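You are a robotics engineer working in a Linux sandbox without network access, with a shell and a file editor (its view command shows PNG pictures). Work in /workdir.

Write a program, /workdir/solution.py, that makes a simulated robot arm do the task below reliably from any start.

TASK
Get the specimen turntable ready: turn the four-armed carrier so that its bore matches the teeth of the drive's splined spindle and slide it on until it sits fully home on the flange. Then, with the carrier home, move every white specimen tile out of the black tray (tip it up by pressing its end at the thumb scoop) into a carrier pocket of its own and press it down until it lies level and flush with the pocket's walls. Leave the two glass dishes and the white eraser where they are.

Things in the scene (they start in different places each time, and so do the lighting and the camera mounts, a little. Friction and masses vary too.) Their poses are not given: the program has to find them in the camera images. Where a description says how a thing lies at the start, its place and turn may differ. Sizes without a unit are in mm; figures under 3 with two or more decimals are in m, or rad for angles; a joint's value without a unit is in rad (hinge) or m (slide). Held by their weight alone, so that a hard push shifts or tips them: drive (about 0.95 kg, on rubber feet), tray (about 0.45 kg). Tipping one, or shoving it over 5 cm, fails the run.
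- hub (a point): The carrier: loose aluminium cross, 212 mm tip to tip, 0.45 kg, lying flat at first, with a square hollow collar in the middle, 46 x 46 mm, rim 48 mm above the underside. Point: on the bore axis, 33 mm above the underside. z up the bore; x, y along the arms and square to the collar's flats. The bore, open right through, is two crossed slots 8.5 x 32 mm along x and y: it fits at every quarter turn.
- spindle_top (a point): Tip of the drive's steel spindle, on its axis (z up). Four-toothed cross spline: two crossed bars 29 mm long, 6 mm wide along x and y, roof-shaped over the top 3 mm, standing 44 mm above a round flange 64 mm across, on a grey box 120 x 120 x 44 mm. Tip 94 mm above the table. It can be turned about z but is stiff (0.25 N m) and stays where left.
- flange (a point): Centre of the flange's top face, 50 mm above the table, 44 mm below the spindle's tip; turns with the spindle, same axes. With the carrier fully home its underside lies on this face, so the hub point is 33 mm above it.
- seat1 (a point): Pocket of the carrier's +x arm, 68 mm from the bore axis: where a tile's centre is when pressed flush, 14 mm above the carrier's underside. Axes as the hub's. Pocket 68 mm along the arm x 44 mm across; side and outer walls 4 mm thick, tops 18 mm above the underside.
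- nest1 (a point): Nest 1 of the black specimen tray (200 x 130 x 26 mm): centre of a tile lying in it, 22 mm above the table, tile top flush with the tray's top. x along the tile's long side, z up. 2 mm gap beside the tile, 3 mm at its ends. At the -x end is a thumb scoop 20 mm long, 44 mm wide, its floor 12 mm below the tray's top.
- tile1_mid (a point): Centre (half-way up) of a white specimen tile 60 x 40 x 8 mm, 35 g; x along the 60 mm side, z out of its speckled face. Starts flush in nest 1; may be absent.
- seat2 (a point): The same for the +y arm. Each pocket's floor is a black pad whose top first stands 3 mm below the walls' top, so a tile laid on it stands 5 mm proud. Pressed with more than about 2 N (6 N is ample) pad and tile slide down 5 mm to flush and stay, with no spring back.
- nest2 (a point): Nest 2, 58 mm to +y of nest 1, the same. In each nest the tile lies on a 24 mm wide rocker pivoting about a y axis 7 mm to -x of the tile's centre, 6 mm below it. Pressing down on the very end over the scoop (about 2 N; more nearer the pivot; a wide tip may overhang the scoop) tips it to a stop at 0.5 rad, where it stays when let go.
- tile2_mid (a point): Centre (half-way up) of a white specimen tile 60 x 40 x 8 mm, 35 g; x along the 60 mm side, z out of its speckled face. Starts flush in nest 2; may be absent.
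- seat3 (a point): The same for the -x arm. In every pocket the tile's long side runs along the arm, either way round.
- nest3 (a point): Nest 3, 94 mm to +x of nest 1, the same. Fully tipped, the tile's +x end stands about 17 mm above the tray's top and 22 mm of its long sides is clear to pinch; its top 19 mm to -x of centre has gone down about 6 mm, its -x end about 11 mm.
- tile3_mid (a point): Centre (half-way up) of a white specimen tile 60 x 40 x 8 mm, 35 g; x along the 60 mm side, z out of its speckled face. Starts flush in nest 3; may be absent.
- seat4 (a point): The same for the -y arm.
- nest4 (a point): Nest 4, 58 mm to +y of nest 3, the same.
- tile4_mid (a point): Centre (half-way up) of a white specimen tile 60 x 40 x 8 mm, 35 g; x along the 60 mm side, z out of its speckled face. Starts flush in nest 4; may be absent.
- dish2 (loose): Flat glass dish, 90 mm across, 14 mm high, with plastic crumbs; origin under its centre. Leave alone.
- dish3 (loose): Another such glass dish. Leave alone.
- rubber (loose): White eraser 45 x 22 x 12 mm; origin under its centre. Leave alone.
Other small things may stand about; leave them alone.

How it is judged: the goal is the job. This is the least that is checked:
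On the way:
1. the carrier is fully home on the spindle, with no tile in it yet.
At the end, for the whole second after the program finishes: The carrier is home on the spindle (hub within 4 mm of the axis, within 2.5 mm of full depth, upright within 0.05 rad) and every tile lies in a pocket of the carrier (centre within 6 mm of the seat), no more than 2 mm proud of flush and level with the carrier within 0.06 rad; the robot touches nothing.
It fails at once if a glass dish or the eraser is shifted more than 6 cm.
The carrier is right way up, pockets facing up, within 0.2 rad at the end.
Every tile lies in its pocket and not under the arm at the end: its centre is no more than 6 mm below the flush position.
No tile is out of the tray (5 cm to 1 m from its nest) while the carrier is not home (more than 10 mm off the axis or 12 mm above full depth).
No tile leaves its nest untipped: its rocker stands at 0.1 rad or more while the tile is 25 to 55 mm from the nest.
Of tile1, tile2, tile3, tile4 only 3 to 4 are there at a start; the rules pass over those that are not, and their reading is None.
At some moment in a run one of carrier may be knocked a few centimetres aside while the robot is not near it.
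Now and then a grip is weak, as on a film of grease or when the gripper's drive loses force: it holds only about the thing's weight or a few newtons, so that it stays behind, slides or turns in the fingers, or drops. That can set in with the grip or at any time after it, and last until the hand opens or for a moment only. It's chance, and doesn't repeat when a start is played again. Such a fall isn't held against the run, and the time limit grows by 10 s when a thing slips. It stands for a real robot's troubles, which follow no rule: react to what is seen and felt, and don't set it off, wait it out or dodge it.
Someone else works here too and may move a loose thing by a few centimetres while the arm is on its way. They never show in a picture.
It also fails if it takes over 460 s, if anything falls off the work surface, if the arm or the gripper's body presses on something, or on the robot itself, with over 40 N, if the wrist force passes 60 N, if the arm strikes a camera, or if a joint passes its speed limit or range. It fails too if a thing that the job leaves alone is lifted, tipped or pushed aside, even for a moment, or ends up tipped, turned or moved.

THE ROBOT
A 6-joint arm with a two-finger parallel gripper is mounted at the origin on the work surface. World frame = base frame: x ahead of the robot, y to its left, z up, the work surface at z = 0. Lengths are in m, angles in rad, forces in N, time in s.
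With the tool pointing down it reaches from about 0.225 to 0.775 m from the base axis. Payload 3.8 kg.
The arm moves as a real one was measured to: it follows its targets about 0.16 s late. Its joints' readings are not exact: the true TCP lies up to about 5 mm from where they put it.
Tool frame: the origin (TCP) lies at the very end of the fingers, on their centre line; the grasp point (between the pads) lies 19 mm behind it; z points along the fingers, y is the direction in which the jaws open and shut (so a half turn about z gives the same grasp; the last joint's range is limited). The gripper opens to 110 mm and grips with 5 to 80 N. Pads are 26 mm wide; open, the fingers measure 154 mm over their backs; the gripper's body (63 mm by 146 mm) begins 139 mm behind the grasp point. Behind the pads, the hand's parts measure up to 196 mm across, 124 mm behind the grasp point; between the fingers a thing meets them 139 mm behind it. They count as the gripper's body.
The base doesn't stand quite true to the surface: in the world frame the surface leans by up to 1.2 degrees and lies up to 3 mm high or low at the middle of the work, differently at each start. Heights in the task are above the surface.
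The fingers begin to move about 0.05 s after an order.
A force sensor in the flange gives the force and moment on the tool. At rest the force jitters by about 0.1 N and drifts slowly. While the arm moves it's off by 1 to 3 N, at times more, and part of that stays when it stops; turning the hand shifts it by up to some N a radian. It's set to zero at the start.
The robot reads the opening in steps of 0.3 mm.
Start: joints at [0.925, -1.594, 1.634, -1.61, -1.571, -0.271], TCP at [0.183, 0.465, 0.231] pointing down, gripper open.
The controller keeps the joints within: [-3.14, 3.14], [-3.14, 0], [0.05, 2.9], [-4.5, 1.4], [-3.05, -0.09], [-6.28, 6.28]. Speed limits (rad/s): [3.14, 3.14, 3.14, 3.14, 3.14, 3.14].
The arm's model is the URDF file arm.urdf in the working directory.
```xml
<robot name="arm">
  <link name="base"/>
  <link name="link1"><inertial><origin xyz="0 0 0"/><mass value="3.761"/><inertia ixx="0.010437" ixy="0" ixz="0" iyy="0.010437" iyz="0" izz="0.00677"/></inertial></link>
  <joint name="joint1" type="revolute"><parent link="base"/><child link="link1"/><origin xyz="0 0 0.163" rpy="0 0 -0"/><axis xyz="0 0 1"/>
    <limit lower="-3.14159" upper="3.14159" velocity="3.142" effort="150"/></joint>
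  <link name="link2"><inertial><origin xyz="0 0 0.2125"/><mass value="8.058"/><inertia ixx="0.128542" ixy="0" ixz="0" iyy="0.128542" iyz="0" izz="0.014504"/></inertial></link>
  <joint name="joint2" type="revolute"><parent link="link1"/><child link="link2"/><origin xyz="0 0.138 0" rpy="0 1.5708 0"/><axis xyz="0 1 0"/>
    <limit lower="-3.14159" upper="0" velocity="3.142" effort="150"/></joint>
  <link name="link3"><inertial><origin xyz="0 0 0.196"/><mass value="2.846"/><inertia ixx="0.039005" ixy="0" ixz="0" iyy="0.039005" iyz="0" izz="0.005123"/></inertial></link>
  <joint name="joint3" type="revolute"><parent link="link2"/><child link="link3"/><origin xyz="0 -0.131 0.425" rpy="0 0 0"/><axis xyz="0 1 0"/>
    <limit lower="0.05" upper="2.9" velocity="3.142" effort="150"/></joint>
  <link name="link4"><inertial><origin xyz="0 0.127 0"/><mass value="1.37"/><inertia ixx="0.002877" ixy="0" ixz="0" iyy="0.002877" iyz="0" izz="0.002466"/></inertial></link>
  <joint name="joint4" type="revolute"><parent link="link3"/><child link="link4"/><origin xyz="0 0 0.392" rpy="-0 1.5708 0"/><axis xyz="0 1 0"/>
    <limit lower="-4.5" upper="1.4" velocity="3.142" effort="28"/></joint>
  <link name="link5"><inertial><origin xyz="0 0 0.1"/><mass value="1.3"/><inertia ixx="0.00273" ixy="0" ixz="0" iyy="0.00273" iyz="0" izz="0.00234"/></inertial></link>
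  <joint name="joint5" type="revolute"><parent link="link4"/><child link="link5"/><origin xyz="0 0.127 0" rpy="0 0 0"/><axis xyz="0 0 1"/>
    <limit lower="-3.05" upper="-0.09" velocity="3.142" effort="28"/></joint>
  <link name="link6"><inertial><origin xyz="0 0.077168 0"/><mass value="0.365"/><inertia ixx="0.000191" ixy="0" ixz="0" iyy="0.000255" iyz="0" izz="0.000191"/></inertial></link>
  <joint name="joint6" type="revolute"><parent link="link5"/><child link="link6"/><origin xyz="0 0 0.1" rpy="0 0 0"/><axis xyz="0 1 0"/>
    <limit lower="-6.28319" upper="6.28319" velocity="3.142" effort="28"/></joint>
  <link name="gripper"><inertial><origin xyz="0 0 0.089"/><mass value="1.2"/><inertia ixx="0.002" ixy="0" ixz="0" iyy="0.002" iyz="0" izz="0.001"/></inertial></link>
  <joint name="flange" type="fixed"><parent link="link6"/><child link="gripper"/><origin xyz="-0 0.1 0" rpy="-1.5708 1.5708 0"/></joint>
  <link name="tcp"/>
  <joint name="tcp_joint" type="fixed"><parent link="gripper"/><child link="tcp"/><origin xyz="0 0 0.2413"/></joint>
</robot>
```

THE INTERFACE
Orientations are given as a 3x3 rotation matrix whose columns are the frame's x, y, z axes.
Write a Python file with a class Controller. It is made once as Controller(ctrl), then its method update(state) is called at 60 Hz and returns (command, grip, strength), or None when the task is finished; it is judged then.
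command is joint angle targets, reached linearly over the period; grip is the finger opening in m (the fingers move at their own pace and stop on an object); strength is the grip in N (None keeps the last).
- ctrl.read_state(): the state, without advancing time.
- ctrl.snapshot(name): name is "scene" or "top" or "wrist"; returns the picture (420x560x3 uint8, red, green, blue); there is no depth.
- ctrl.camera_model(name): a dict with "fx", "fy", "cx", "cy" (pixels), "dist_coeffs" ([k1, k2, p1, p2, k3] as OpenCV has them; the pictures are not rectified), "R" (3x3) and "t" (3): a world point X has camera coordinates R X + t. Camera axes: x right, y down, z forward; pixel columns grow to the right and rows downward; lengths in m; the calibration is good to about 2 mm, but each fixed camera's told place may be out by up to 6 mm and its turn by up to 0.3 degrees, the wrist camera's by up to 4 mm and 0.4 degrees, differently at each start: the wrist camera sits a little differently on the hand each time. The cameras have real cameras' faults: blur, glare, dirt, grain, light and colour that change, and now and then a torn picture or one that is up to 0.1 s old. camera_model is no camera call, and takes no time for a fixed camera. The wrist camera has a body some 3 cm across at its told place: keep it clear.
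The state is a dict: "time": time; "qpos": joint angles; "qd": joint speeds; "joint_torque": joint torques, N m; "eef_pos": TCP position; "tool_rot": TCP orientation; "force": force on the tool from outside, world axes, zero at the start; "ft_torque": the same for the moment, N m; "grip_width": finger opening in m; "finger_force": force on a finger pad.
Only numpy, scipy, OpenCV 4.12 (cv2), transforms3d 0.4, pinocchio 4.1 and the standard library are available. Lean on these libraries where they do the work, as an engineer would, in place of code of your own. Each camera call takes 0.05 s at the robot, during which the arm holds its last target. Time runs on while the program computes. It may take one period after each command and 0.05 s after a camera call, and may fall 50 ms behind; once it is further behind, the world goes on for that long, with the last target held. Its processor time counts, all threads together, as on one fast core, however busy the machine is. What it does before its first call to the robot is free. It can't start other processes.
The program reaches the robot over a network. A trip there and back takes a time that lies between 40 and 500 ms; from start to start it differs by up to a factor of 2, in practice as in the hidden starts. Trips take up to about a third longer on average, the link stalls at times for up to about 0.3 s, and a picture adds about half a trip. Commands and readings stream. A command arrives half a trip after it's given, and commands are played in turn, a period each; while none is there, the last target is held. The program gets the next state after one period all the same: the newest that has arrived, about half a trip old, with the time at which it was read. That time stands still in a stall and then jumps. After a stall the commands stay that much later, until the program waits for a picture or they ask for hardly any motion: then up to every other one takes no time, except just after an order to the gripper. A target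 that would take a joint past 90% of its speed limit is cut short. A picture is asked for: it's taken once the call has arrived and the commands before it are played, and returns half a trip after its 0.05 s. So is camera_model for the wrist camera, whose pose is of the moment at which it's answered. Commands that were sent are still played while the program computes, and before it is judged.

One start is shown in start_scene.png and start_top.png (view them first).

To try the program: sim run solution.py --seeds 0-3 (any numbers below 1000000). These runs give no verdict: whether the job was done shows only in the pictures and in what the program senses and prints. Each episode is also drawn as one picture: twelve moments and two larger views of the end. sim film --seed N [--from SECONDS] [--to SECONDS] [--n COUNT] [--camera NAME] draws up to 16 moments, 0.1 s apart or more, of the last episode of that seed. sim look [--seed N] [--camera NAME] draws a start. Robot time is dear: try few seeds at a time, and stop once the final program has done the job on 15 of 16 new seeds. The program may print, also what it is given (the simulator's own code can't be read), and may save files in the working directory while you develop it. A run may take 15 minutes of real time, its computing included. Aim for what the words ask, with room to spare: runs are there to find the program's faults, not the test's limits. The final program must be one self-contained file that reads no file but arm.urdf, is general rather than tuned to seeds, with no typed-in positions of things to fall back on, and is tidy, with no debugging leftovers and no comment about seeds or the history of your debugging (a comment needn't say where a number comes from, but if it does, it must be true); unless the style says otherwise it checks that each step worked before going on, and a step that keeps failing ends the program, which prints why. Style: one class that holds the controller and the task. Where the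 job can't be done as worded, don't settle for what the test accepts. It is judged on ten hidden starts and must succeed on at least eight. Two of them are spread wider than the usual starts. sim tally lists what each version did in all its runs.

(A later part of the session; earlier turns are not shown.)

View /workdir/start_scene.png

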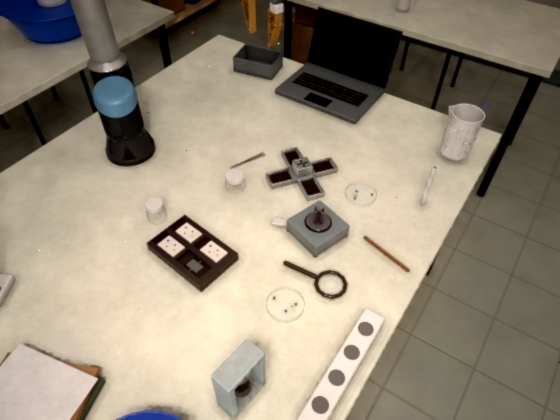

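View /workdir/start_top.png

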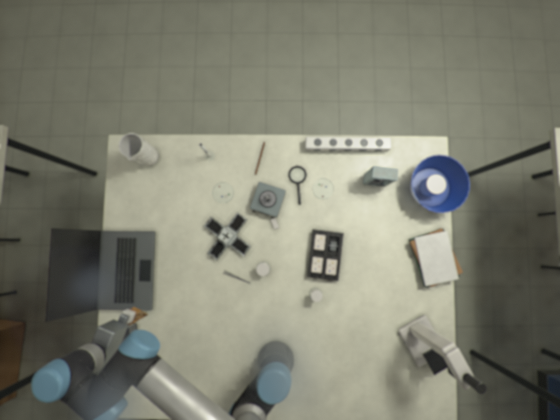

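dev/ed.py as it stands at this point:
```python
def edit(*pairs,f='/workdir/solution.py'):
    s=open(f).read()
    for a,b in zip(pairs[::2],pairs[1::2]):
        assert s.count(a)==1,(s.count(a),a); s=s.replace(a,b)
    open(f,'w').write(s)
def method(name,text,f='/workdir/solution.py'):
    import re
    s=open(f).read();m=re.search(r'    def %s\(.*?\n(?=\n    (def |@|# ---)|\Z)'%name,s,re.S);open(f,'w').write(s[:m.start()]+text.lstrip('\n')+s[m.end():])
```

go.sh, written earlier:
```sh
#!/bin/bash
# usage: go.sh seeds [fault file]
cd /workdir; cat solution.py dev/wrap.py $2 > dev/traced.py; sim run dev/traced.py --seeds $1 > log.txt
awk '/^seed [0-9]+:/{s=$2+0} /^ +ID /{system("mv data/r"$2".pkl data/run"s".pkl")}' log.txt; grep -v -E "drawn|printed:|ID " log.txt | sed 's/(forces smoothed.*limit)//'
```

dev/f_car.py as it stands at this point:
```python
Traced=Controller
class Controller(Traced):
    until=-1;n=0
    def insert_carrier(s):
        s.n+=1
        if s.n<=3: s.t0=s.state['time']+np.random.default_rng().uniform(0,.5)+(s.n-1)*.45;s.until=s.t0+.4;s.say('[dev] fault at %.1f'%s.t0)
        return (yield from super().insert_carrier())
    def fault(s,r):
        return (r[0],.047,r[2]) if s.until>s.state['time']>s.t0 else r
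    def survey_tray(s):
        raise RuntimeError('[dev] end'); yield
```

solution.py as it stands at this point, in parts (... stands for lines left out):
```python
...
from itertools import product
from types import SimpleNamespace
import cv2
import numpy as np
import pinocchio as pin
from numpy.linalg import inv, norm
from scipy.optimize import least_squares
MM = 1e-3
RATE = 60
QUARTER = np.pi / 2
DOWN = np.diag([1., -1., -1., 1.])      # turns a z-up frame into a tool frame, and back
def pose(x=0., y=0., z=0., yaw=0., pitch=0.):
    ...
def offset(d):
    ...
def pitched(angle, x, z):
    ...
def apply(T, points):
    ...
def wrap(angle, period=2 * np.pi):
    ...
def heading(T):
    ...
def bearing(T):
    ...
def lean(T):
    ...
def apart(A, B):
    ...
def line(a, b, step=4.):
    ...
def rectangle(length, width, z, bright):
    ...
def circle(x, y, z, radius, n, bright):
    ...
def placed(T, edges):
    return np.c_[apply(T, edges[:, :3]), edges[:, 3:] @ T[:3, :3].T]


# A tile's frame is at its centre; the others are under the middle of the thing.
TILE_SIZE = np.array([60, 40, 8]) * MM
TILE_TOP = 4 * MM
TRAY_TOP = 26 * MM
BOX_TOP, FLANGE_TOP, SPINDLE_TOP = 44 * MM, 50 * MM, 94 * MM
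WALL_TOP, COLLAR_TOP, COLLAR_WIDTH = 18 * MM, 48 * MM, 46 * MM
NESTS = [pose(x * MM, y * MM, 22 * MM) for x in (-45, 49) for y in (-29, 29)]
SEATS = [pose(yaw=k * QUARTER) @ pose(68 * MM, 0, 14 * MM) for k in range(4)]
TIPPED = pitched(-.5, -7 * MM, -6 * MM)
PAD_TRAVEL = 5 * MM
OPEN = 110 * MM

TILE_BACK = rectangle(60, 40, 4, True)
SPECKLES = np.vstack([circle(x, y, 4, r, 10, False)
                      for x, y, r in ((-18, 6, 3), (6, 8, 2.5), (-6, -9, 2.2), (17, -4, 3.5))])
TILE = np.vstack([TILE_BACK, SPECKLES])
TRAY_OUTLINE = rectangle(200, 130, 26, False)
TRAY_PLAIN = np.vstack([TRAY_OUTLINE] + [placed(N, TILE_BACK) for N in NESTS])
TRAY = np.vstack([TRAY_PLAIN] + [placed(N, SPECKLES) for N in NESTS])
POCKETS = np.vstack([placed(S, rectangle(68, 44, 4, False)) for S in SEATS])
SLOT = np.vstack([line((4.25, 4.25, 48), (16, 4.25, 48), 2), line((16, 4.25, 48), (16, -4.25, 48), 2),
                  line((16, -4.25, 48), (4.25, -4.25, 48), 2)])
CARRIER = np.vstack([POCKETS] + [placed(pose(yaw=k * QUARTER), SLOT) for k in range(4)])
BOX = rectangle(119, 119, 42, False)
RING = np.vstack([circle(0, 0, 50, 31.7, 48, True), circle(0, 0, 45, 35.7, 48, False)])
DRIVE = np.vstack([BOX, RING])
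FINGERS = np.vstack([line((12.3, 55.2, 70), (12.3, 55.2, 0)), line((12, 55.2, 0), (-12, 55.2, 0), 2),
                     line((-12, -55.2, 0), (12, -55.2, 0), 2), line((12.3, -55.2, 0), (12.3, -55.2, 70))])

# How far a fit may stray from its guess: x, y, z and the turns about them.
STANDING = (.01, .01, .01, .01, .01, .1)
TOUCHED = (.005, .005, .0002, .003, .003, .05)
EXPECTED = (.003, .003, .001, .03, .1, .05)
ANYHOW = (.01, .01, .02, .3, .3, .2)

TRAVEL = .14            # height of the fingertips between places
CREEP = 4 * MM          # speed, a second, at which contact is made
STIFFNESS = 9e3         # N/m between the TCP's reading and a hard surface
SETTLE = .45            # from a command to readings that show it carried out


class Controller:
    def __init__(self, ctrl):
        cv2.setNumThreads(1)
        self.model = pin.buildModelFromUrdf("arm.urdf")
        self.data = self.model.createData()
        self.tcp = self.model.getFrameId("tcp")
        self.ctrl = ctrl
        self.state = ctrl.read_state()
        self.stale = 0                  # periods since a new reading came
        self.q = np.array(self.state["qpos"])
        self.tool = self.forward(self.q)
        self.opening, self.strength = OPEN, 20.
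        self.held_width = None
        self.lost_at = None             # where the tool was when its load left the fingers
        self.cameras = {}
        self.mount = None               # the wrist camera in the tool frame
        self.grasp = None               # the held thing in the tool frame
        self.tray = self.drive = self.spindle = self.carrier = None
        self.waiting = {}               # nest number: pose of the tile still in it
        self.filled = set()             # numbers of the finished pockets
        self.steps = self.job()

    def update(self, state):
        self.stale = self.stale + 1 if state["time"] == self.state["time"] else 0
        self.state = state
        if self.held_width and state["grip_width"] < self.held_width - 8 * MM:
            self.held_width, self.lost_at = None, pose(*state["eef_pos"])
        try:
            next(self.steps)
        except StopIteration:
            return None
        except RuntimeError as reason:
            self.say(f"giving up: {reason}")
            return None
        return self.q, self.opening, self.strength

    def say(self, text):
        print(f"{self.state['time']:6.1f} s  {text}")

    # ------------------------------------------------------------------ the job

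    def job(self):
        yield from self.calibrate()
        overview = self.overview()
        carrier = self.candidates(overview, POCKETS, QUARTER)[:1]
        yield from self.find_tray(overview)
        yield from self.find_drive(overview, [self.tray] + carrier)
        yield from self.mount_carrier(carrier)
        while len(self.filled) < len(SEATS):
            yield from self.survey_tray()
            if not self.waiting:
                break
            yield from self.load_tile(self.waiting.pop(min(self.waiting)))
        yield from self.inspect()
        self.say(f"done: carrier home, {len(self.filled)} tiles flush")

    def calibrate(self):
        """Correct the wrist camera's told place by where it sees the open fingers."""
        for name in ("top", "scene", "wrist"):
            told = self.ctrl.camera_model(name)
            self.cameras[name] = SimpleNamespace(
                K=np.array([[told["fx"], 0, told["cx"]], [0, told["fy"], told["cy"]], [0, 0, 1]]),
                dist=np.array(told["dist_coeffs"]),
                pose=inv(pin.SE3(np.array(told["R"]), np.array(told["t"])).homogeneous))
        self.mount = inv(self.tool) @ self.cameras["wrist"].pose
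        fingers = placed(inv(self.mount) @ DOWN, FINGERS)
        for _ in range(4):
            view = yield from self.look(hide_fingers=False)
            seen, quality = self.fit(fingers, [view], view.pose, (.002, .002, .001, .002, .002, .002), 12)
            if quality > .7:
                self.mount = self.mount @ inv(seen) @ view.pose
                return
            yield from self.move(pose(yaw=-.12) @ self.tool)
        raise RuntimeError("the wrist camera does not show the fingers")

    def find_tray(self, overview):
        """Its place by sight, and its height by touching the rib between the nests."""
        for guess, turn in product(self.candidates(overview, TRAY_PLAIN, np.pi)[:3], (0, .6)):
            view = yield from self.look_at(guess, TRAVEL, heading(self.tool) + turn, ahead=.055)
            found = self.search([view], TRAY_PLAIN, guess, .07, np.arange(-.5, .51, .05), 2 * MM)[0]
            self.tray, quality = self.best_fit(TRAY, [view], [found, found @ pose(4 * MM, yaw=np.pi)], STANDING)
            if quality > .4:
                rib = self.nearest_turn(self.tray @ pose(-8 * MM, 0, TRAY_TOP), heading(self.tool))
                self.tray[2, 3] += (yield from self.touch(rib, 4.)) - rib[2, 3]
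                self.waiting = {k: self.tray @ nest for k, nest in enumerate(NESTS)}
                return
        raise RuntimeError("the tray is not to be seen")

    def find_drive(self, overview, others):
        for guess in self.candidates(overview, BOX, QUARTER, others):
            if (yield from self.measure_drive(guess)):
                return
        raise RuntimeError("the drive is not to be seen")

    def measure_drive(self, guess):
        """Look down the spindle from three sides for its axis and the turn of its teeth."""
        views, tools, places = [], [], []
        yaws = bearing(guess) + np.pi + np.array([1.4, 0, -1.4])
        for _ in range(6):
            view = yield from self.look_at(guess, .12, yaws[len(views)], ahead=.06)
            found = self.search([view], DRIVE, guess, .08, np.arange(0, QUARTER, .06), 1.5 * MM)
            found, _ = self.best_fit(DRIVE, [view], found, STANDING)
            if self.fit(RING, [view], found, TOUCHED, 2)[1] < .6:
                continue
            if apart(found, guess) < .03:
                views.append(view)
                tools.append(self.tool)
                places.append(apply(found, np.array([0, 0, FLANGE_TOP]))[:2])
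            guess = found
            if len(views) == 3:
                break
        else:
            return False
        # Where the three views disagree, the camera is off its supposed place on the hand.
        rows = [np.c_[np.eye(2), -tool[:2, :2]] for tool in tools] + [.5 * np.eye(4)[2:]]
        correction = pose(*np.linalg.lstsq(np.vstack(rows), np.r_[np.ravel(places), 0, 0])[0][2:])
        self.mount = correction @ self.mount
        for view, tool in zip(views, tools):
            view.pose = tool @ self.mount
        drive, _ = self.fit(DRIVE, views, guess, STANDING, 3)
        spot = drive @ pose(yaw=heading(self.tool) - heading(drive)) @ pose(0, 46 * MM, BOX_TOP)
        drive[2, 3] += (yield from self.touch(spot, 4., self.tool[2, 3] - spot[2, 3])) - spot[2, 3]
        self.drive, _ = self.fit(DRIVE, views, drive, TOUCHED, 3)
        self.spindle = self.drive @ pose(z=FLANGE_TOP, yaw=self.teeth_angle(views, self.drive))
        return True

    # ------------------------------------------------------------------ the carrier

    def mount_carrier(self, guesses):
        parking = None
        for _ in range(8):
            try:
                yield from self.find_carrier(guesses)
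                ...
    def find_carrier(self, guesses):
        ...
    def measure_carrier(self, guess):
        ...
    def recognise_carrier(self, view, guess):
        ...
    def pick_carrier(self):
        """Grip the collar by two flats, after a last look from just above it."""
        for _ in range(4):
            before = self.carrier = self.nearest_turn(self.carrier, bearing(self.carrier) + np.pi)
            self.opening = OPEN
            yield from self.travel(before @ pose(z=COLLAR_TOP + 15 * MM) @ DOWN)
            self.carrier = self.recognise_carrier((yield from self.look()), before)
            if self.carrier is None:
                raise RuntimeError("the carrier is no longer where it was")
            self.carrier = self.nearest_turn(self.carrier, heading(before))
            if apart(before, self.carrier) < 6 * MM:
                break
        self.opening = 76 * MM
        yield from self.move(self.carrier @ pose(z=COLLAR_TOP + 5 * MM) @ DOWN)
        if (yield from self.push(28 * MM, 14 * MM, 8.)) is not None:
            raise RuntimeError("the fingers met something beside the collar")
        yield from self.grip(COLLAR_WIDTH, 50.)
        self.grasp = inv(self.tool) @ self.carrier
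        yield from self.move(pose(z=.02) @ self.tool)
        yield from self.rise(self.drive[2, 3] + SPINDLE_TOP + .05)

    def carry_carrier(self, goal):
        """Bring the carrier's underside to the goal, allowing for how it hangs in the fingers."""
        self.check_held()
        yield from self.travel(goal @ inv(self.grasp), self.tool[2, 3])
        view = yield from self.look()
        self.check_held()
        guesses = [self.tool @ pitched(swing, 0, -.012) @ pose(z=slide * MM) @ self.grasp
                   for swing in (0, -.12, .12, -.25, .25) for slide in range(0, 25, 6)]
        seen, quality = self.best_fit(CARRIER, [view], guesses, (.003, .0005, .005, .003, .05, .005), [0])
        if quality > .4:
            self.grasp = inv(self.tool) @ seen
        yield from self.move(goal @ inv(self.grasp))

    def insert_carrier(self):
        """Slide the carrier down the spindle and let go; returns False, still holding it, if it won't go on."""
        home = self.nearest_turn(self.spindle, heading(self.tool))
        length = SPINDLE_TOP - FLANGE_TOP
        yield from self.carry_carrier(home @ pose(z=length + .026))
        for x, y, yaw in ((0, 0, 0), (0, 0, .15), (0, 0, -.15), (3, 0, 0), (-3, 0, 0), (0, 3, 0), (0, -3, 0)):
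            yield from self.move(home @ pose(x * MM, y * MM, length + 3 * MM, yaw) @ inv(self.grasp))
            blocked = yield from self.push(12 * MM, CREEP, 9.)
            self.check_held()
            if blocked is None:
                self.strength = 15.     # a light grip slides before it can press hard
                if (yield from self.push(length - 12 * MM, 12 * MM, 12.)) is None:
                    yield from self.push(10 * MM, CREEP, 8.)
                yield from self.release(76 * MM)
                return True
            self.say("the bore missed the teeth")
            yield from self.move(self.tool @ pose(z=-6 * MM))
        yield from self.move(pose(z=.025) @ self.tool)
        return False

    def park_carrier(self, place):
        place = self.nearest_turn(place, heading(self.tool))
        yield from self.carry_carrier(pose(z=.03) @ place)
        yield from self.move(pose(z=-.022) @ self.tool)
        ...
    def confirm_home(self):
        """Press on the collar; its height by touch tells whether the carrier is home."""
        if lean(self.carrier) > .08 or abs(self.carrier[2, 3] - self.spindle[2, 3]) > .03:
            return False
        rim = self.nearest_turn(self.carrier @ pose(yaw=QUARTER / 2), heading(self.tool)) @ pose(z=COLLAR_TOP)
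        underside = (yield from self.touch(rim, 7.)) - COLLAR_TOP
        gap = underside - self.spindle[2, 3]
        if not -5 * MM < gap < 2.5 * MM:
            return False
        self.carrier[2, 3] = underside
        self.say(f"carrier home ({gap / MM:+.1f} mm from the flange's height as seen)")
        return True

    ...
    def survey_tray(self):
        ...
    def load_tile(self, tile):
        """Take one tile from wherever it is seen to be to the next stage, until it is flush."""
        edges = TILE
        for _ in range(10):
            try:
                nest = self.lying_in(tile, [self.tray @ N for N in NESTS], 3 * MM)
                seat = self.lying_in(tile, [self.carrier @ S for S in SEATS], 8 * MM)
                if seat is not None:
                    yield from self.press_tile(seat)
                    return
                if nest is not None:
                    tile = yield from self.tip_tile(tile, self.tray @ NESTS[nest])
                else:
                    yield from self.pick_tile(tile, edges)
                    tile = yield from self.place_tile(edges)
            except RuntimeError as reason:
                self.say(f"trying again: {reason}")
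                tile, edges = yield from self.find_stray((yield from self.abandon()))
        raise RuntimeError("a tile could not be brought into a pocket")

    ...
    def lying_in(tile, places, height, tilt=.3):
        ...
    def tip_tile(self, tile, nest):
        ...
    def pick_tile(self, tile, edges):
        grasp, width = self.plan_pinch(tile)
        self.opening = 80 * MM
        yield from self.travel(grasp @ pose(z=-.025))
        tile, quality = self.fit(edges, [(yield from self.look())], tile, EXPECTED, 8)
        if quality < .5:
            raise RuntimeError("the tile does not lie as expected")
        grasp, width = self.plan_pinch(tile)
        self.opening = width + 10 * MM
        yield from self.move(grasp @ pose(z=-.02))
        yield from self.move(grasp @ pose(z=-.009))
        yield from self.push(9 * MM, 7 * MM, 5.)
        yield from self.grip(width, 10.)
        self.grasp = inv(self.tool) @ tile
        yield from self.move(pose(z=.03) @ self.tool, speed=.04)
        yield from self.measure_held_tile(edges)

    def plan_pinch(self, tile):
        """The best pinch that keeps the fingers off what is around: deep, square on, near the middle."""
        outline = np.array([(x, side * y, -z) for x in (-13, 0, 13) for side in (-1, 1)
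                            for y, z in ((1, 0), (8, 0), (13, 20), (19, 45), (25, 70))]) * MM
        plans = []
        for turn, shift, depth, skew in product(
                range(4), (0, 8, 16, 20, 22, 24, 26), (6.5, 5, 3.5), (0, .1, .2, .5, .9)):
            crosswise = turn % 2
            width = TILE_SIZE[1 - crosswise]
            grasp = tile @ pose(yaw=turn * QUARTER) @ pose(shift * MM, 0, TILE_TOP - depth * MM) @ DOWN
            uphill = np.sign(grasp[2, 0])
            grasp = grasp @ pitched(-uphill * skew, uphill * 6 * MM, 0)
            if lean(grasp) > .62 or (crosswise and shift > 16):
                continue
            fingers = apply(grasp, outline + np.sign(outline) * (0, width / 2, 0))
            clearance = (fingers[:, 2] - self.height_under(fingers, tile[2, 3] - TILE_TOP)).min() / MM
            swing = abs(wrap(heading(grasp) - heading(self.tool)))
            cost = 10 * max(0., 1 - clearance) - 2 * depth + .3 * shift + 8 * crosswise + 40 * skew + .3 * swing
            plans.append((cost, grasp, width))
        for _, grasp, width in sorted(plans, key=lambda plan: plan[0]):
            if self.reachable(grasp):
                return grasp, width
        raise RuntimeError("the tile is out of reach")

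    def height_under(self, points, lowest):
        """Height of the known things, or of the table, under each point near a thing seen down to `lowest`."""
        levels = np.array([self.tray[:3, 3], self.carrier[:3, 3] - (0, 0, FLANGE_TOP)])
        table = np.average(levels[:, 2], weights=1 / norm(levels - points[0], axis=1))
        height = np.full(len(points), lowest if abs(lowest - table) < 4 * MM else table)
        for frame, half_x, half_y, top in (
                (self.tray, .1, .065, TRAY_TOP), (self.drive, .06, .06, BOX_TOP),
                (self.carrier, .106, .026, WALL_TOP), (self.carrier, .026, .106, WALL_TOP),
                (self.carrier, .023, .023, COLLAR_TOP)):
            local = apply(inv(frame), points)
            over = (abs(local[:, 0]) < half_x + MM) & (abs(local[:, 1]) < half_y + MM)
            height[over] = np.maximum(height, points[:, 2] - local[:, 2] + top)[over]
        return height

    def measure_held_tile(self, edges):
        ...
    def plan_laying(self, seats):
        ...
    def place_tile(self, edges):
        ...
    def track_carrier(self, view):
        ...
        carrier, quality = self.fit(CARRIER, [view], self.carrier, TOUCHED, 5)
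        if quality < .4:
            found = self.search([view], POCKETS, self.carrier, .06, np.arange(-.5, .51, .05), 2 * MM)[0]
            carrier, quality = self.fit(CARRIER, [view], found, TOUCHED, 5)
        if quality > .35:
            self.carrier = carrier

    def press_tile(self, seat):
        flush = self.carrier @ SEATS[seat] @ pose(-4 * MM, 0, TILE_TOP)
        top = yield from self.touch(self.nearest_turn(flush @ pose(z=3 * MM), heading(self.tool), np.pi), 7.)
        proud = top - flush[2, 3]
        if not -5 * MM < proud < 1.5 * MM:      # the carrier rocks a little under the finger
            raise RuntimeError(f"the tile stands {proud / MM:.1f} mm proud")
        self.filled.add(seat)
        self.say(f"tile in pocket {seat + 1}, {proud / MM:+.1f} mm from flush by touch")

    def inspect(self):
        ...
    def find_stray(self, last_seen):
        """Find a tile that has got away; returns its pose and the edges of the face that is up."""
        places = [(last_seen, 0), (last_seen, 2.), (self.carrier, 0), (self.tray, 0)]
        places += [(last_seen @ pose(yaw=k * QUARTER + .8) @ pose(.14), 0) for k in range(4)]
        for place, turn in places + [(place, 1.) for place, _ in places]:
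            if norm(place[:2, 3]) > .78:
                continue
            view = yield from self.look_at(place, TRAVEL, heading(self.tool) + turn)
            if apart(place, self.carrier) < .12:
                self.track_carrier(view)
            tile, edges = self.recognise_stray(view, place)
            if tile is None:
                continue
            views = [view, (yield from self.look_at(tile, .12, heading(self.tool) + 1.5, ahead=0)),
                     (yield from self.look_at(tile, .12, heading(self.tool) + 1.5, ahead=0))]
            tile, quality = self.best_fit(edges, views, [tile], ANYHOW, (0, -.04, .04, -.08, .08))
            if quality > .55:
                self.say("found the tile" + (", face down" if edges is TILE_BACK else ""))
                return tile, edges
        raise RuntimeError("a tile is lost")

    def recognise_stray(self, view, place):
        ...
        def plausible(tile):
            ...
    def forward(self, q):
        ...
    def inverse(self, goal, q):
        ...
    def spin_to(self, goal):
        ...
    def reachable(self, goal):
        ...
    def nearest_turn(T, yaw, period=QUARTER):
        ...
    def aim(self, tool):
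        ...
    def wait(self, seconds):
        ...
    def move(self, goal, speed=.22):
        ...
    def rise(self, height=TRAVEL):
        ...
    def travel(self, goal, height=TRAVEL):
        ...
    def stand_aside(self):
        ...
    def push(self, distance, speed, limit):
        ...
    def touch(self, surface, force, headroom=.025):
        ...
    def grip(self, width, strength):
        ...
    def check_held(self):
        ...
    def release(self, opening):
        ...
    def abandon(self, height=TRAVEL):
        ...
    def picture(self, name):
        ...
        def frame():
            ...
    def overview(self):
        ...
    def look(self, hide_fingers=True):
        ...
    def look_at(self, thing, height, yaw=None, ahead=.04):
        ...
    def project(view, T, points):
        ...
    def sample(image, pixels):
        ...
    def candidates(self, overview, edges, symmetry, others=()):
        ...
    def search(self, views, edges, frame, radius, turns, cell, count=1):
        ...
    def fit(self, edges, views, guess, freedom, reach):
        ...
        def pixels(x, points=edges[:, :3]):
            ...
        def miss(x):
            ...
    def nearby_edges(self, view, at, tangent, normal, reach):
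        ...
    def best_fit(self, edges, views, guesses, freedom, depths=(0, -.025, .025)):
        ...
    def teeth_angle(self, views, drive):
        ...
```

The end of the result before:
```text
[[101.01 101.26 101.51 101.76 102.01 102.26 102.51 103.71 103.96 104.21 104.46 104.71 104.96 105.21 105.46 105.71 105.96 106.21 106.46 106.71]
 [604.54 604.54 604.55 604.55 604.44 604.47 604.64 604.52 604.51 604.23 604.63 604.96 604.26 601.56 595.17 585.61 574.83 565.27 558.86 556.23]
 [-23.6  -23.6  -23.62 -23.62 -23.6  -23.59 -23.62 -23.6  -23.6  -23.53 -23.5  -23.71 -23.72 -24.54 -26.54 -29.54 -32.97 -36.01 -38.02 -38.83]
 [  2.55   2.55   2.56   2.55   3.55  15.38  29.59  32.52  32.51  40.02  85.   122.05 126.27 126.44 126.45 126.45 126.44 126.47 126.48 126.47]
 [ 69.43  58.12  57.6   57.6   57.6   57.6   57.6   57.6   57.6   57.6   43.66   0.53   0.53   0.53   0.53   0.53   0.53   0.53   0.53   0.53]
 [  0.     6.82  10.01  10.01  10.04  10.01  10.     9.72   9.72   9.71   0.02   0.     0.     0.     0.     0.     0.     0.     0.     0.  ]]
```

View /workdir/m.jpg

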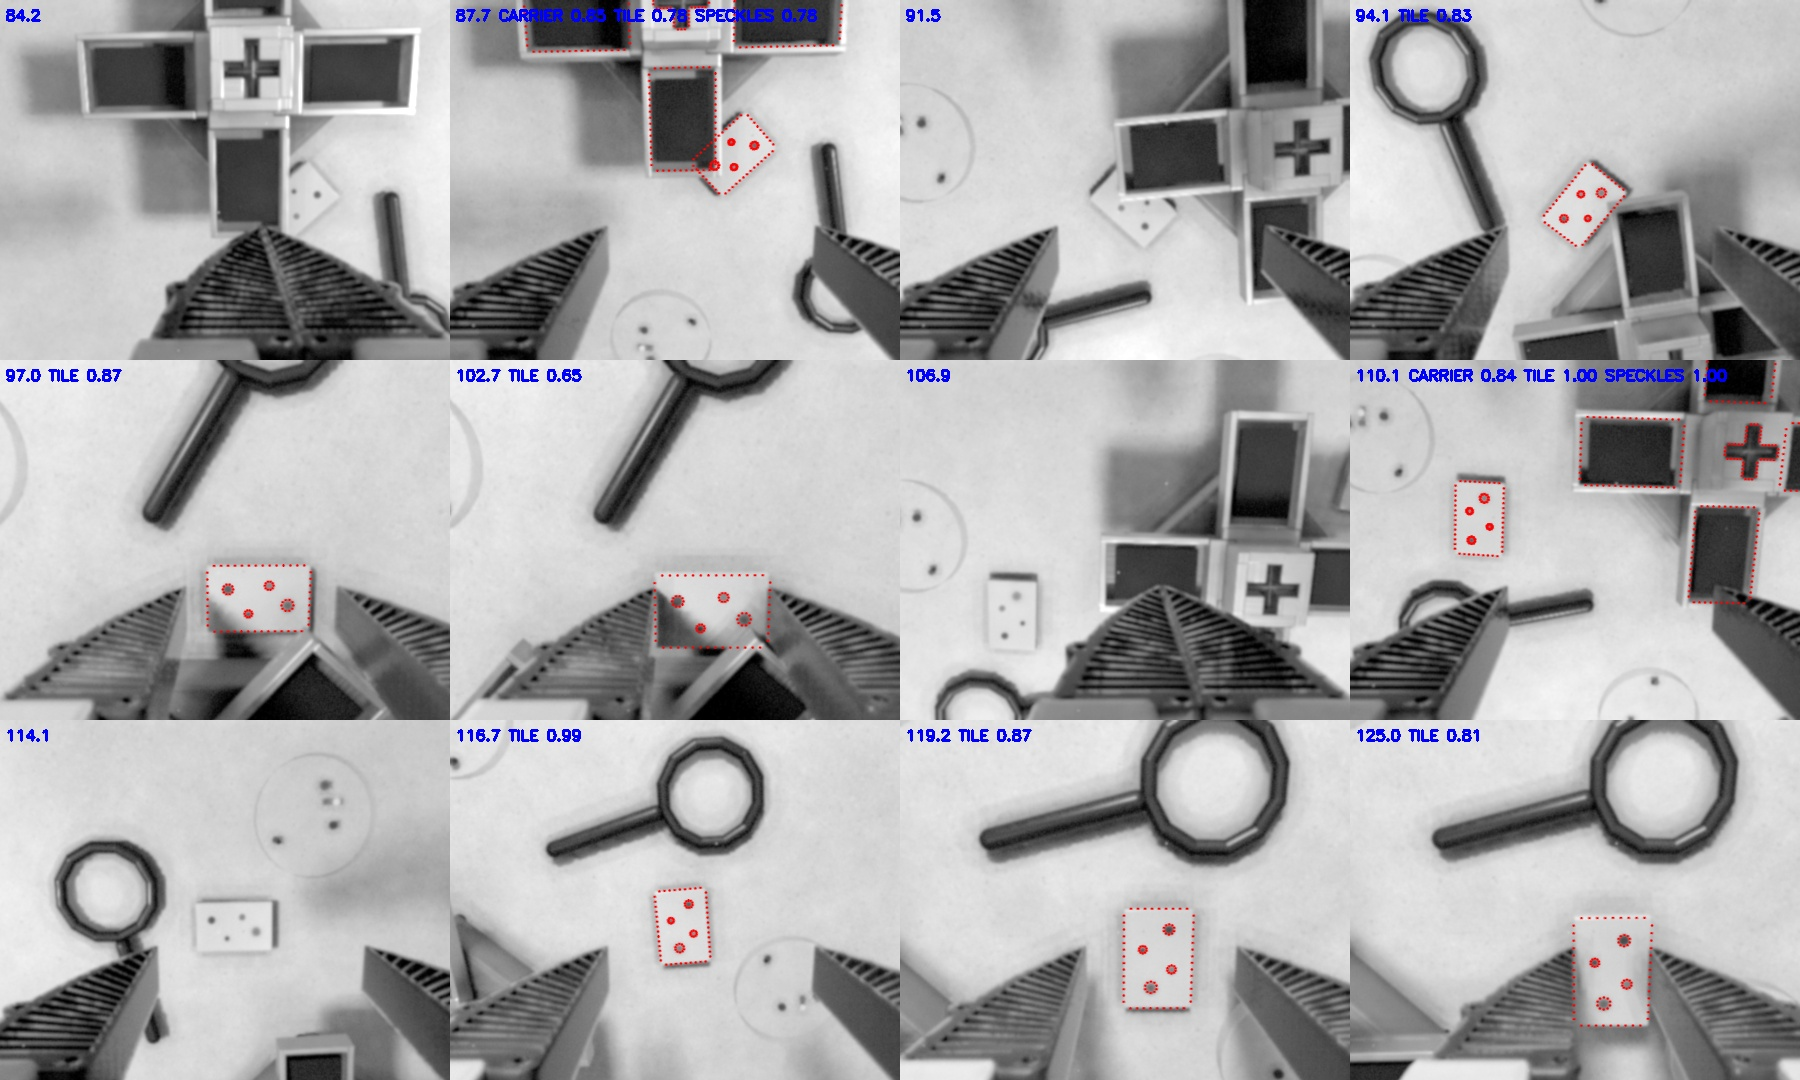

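```bash
cd /workdir; for s in $(seq 16 63); do sim look --seed $s --camera top | grep -o '/workdir.*png'; done > o.txt; python3 -c "
import cv2,numpy as np
I=[]
for k,l in enumerate(open('o.txt')):
    i=cv2.imread(l.strip())[150:325,150:410].astype('f4');i=cv2.resize(np.clip(i/np.percentile(i,90)*220,0,255).astype('u1'),None,fx=1.2,fy=1.2);cv2.putText(i,str(k+16),(5,18),0,.6,(0,0,255),2);I.append(i)
cv2.imwrite('m.jpg',np.vstack([np.hstack(I[i:i+6]) for i in range(0,48,6)]))"
```

View /workdir/m.jpg

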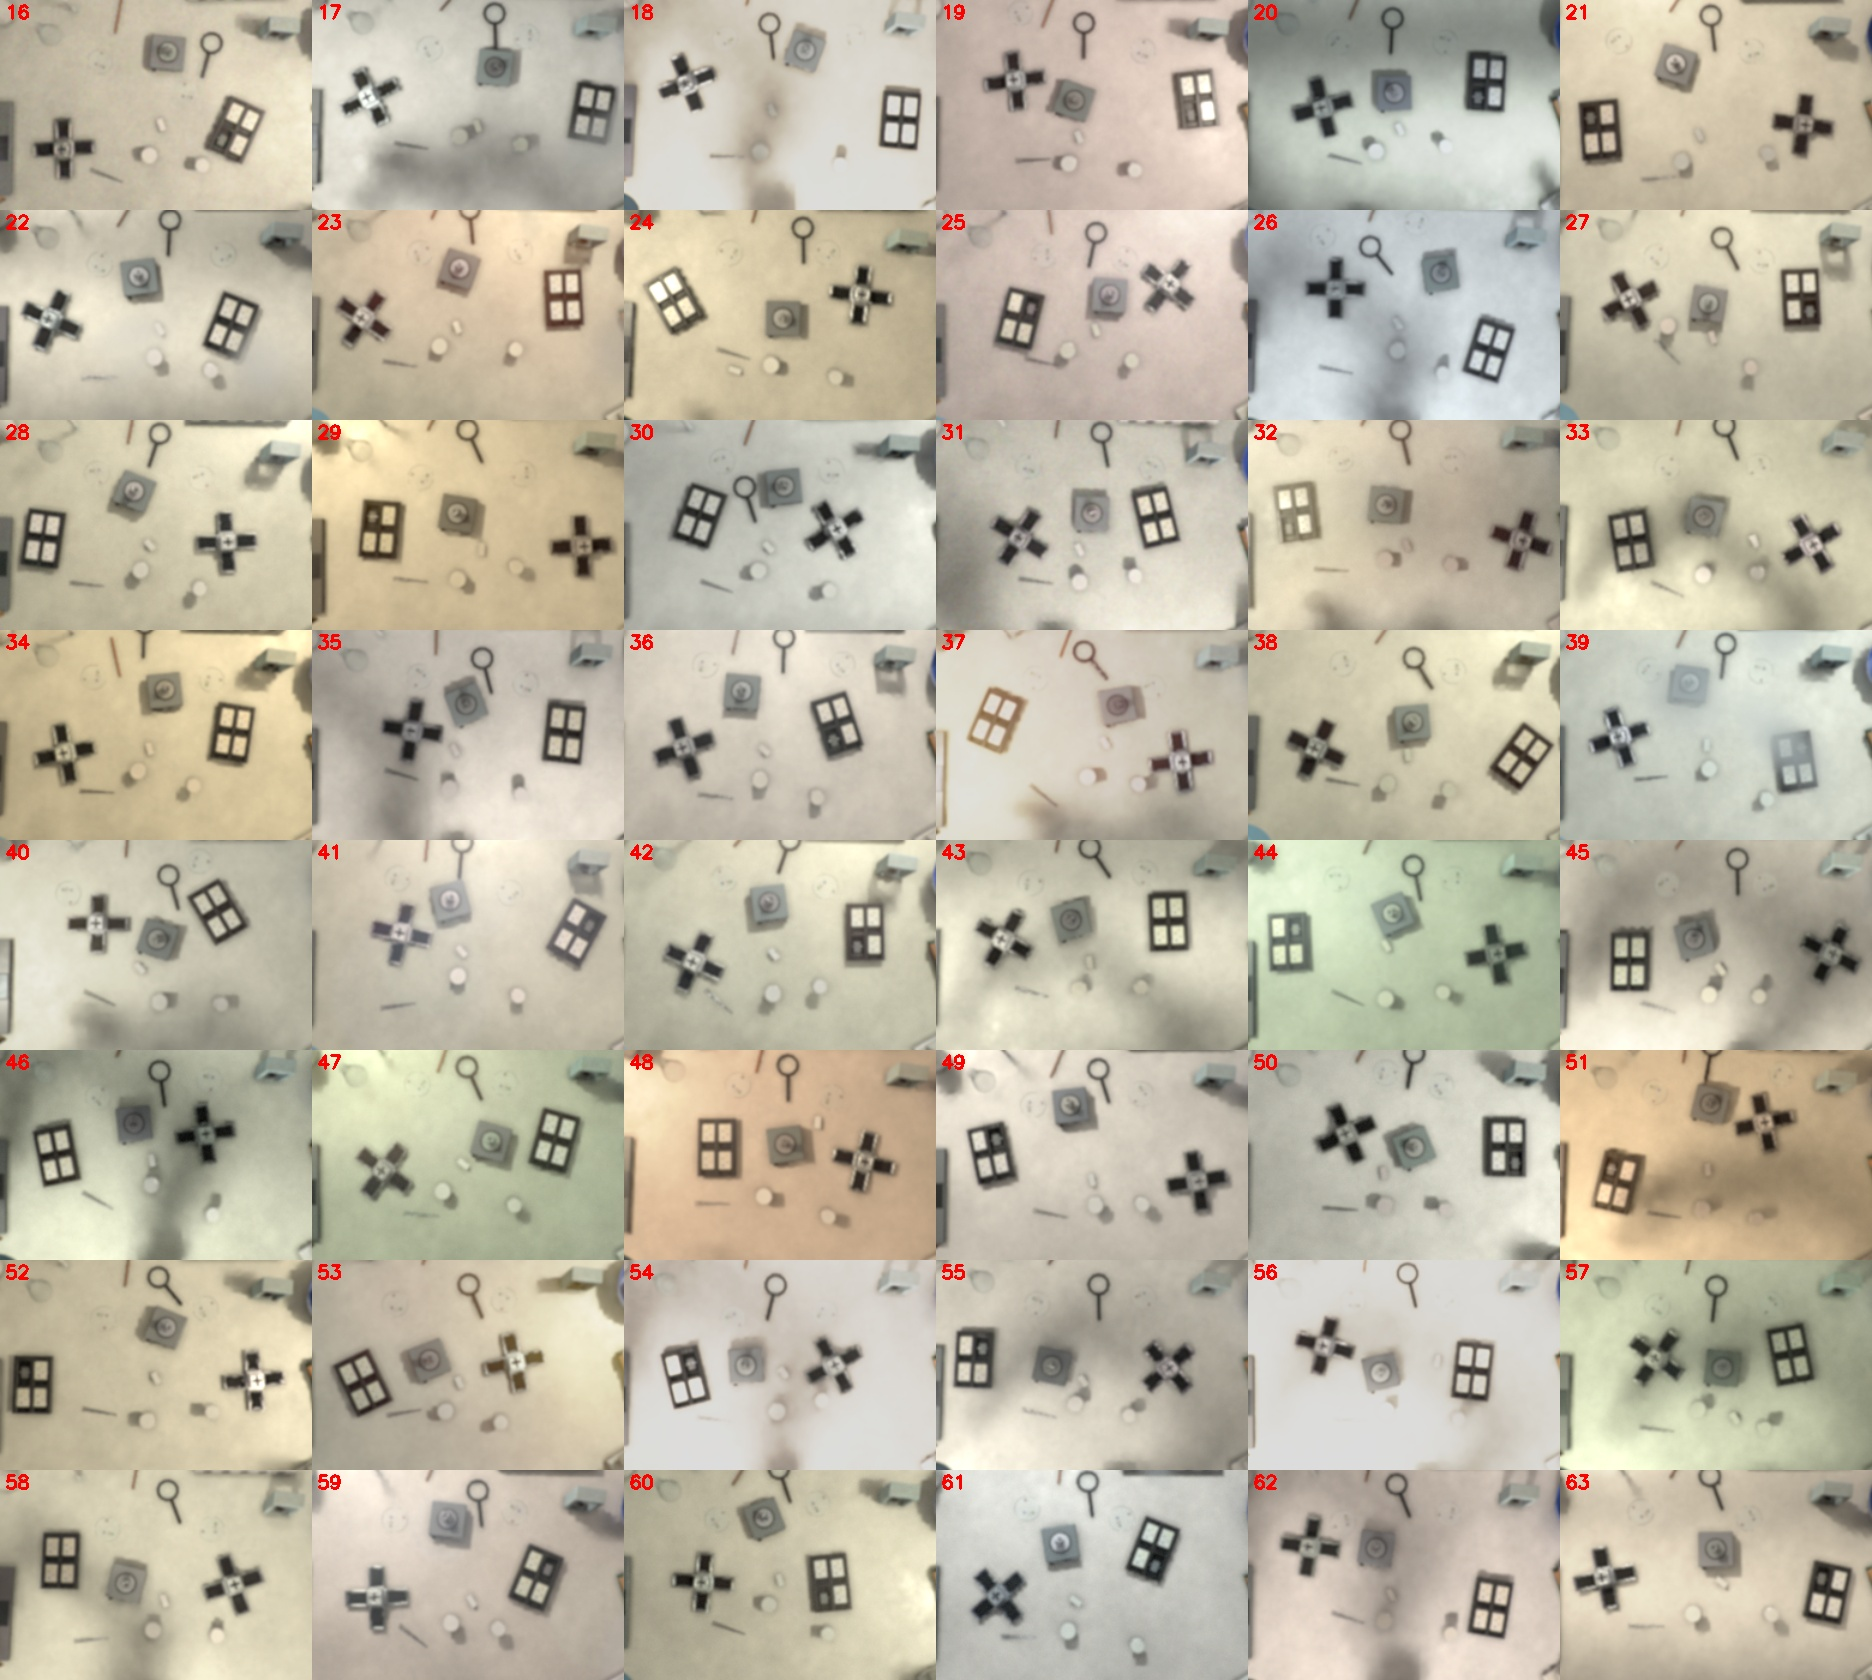

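```bash
cd /workdir/dev; python3 - <<'E'
from ed import *
method('insert_carrier','''
    def insert_carrier(self):
        """Slide the carrier down the spindle and let go; returns False, still holding it, if it won't go on."""
        home = self.nearest_turn(self.spindle, heading(self.tool))
        length = SPINDLE_TOP - FLANGE_TOP
        yield from self.carry_carrier(home @ pose(z=length + .026))
        for x, y, yaw in ((0, 0, 0), (0, 0, .15), (0, 0, -.15), (3, 0, 0), (-3, 0, 0), (0, 3, 0), (0, -3, 0)):
            entry = home @ pose(x * MM, y * MM, length + 3 * MM, yaw) @ inv(self.grasp)
            yield from self.move(entry)
            stop = yield from self.push(length + 10 * MM, 5 * MM, 8.)
            self.check_held()
            if stop is None or stop < entry[2, 3] - 12 * MM:
                yield from self.release(76 * MM)
                return True
            self.say("the bore missed the teeth")
            yield from self.move(self.tool @ pose(z=-6 * MM))
        yield from self.move(pose(z=.025) @ self.tool)
        return False
''')
edit('TOUCHED = (.005, .005, .0002,','TOUCHED = (.005, .005, 1e-5,',
'CREEP = ','SCOUT = .19             # and when looking at a place that is not yet known to be clear\nCREEP = ',
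'(.002, .002, .001, .002, .002, .002), 12','(.002,) * 6, 12',
'self.look_at(guess, TRAVEL, heading(self.tool) + turn, ahead=.055)','self.look_at(guess, SCOUT, heading(self.tool) + turn, ahead=.055)',
'self.tray[2, 3] += (yield from self.touch(rib, 4.)) - rib[2, 3]','self.tray = self.correct_height(self.tray, (yield from self.touch(rib, 4.)) - rib[2, 3])',
'''        drive[2, 3] += (yield from self.touch(spot, 4., self.tool[2, 3] - spot[2, 3])) - spot[2, 3]
        self.drive, _ = self.fit(DRIVE, views, drive, TOUCHED, 3)
        self.spindle = self.drive @ pose(z=FLANGE_TOP, yaw=self.teeth_angle(views, self.drive))
''','''        self.drive = self.correct_height(drive, (yield from self.touch(spot, 4., headroom=.08)) - spot[2, 3])
        self.spindle = self.drive @ pose(z=FLANGE_TOP, yaw=self.teeth_angle(views, drive))
''',
'''        for _ in range(6):
            view = yield from self.look_at(guess, .12, yaws[len(views)], ahead=.06)''','''        height = SCOUT
        for attempt in range(7):
            if height == SCOUT and attempt == 2:
                return False
            view = yield from self.look_at(guess, height, yaws[len(views)] + .1 * attempt, ahead=.06)''',
'''            if apart(found, guess) < .03:''','''            if height < SCOUT:''',
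'''            guess = found
''','''            guess, height = found, .12
''','np.array([1.4, 0, -1.4])','np.array([1.3, -.2, -1.7])',
'''        self.carrier[2, 3] = underside
        self.say(f"carrier home ({gap / MM:+.1f} mm from the flange's height as seen)")
        return True
''','''        self.carrier = self.correct_height(self.carrier, underside - self.carrier[2, 3])
        self.say(f"carrier home, {gap / MM:+.1f} mm from full depth by touch")
        return True

    def make_room(self, tile):
        """Turn the mounted carrier, and the spindle with it, if an arm is in the way of a tile below."""
        def room(turn):
            along, across = sorted(abs((inv(self.carrier @ pose(yaw=turn)) @ tile)[:2, 3]), reverse=True)
            return np.hypot(max(0., along - .106), max(0., across - .026))

        turn = max(np.linspace(-.8, .8, 33), key=lambda turn: min(room(turn), .062) - MM * abs(turn))
        if tile[2, 3] > self.carrier[2, 3] - .01 or room(0) > min(.052, room(turn) - .01):
            return
        self.say("turning the carrier out of the way")
        collar = self.nearest_turn(self.carrier, heading(self.tool)) @ pose(z=COLLAR_TOP)
        yield from self.grip_collar(collar, 18 * MM)
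        for step in np.linspace(0, turn, 3)[1:]:
            yield from self.move(collar @ pose(z=-18 * MM, yaw=step) @ DOWN)
        self.carrier = self.carrier @ pose(yaw=turn)
        yield from self.release(76 * MM)
        self.track_carrier((yield from self.look_at(self.carrier, TRAVEL, heading(self.tool))))
''',
'''        self.opening = 76 * MM
        yield from self.move(self.carrier @ pose(z=COLLAR_TOP + 5 * MM) @ DOWN)
        if (yield from self.push(28 * MM, 14 * MM, 8.)) is not None:
            raise RuntimeError("the fingers met something beside the collar")
        yield from self.grip(COLLAR_WIDTH, 50.)
''','''        yield from self.grip_collar(self.carrier @ pose(z=COLLAR_TOP), 23 * MM)
''',
'''    def carry_carrier(''','''    def grip_collar(self, rim, depth):
        self.opening = 76 * MM
        yield from self.travel(rim @ pose(z=5 * MM) @ DOWN)
        if (yield from self.push(depth + 5 * MM, 12 * MM, 8.)) is not None:
            raise RuntimeError("the fingers met something beside the collar")
        yield from self.grip(COLLAR_WIDTH, 50.)

    def carry_carrier(''',
'''    # ------------------------------------------------------------------ the carrier
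''','''    def correct_height(self, seen, error):
        """A thing is felt higher than it was seen; part of that error is the camera's height on the hand."""
        self.mount = pose(z=-.4 * np.clip(error, -5 * MM, 5 * MM)) @ self.mount
        return pose(z=error) @ seen

    # ------------------------------------------------------------------ the carrier
''',
'''        edges = TILE
        for _ in range(10)''','''        edges, presses = TILE, 0
        for _ in range(10)''',
'''                if seat is not None:
                    yield from self.press_tile(seat)
                    return
''','''                if seat is not None and presses < 2:
                    presses += 1
                    yield from self.press_tile(seat, 3. + 4. * presses)
                    return
                presses = 0
                yield from self.make_room(tile)
''','def press_tile(self, seat):','def press_tile(self, seat, force):','heading(self.tool), np.pi), 7.)','heading(self.tool), np.pi), force)',
'proud < 1.5 * MM:','proud < 1.8 * MM:',
'''        self.opening = 80 * MM
        yield from self.travel(grasp @ pose(z=-.025))''','''        self.opening = width + 20 * MM
        yield from self.travel(grasp @ pose(z=-.025))''',
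'''        yield from self.move(pose(z=.03) @ self.tool, speed=.04)
''','''        yield from self.move(pose(z=.03) @ self.tool, speed=.04)
        distance = apart(tile, self.carrier)
        if tile[2, 3] < self.carrier[2, 3] and distance < .11:      # out from under the arms
            yield from self.move(pose(*(tile - self.carrier)[:2, 3] * (.11 / distance - 1)) @ self.tool, speed=.04)
''',
'''            view = yield from self.look_at(place, TRAVEL, heading(self.tool) + turn)
''','''            height = TRAVEL + .015 if norm(place[:2, 3]) < .68 else SCOUT
            view = yield from self.look_at(place, height, heading(self.tool) + turn)
''',
'''            plans.append((cost, grasp, width))
''','''            plans.append((cost + 40 * self.clutter(grasp, width), grasp, width))
''',
'''    def height_under(''','''    def clutter(self, grasp, width):
        """How unlike bare table the fingers' landing places look, beside a tile that fell on the table."""
        patch = np.array([[(x * MM, side * (width / 2 + y * MM), -4 * MM) for x in range(-14, 15, 4)]
                          for side in (-1, 1) for y in (5, 8, 11, 14)])
        return min((np.log(self.sample(view.grey, self.project(view, grasp, patch)) + .1).std()
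                    for view in self.surroundings), default=0.)

    def height_under(''',
'''                return tile, edges
        raise RuntimeError("a tile is lost")''','''                self.surroundings = views if tile[2, 3] < self.drive[2, 3] + .016 else []
                return tile, edges
        raise RuntimeError("a tile is lost")''',
'edges, presses = TILE, 0','edges, presses, self.surroundings = TILE, 0, []',
'        self.steps = ','        self.surroundings = []          # pictures of a tile that fell on the table\n        self.steps = ')
E
time ./go.sh 7,10,14,51 dev/f_car.py
```

```text
seed 7: ran (91.43 s, 4.28 s of it while the program computed)
  peaks : {'wrist_N': 46.4, 'joint_speed': 0.64}; upsets: ['carrier knocked at 14.6 s']
      48.1 s  [dev] fault at 48.4
      48.8 s  [dev] pad force 20.0
      49.7 s  trying again: it slipped from the fingers
      66.4 s  [dev] fault at 67.3
      67.7 s  [dev] pad force 20.0
      82.9 s  trying again: it slipped from the fingers
      89.8 s  carrier home, -3.0 mm from full depth by touch
      89.8 s  giving up: [dev] end
seed 10: ran (162.73 s, 5.92 s of it while the program computed)
  peaks : {'wrist_N': 23.24, 'joint_speed': 0.64}; upsets: ['carrier knocked at 60.5 s']
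      42.9 s  [dev] fault at 43.0
      43.4 s  [dev] pad force 27.1
      44.5 s  trying again: it slipped from the fingers
      58.8 s  [dev] fault at 59.4
      59.7 s  [dev] pad force 27.5
      60.4 s  trying again: it slipped from the fingers
      76.1 s  [dev] fault at 77.4
      81.4 s  the bore missed the teeth
      84.2 s  the bore missed the teeth
      86.9 s  the bore missed the teeth
      89.7 s  the bore missed the teeth
      92.4 s  the bore missed the teeth
      95.1 s  the bore missed the teeth
      98.3 s  the bore missed the teeth
     161.2 s  carrier home, -0.4 mm from full depth by touch
     161.2 s  giving up: [dev] end
seed 14: stopped at 97.53 s: the force at the wrist passed 60 N (97.53 s, 4.38 s of it while the program computed)
  peaks : {'wrist_N': 60.22, 'joint_speed': 0.64}; upsets: ['carrier knocked at 23.0 s']
      46.0 s  [dev] fault at 46.1
      46.5 s  [dev] pad force 23.4
      47.9 s  trying again: it slipped from the fingers
      62.6 s  [dev] fault at 63.3
      63.6 s  [dev] pad force 23.4
      64.4 s  trying again: it slipped from the fingers
      80.5 s  [dev] fault at 81.7
      83.7 s  [dev] pad force 0.0
      91.7 s  trying again: it slipped from the fingers
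seed 51: ran (128.05 s, 7.2 s of it while the program computed)
  peaks : {'wrist_N': 19.22, 'joint_speed': 0.64}; upsets: ['carrier knocked at 45.3 s']
      41.8 s  [dev] fault at 42.1
      42.5 s  [dev] pad force 19.9
      43.2 s  trying again: it slipped from the fingers
      69.4 s  [dev] fault at 70.1
      70.5 s  [dev] pad force 17.4
      80.5 s  trying again: it slipped from the fingers
     106.3 s  [dev] fault at 107.5
     109.4 s  [dev] pad force 0.0
     117.4 s  trying again: it slipped from the fingers
     126.5 s  carrier home, -0.7 mm from full depth by touch
     126.5 s  giving up: [dev] end
4 run
mv: cannot stat 'data/r49965.pkl': No such file or directory

real	2m29.071s
user	0m0.038s
sys	0m0.010s
```

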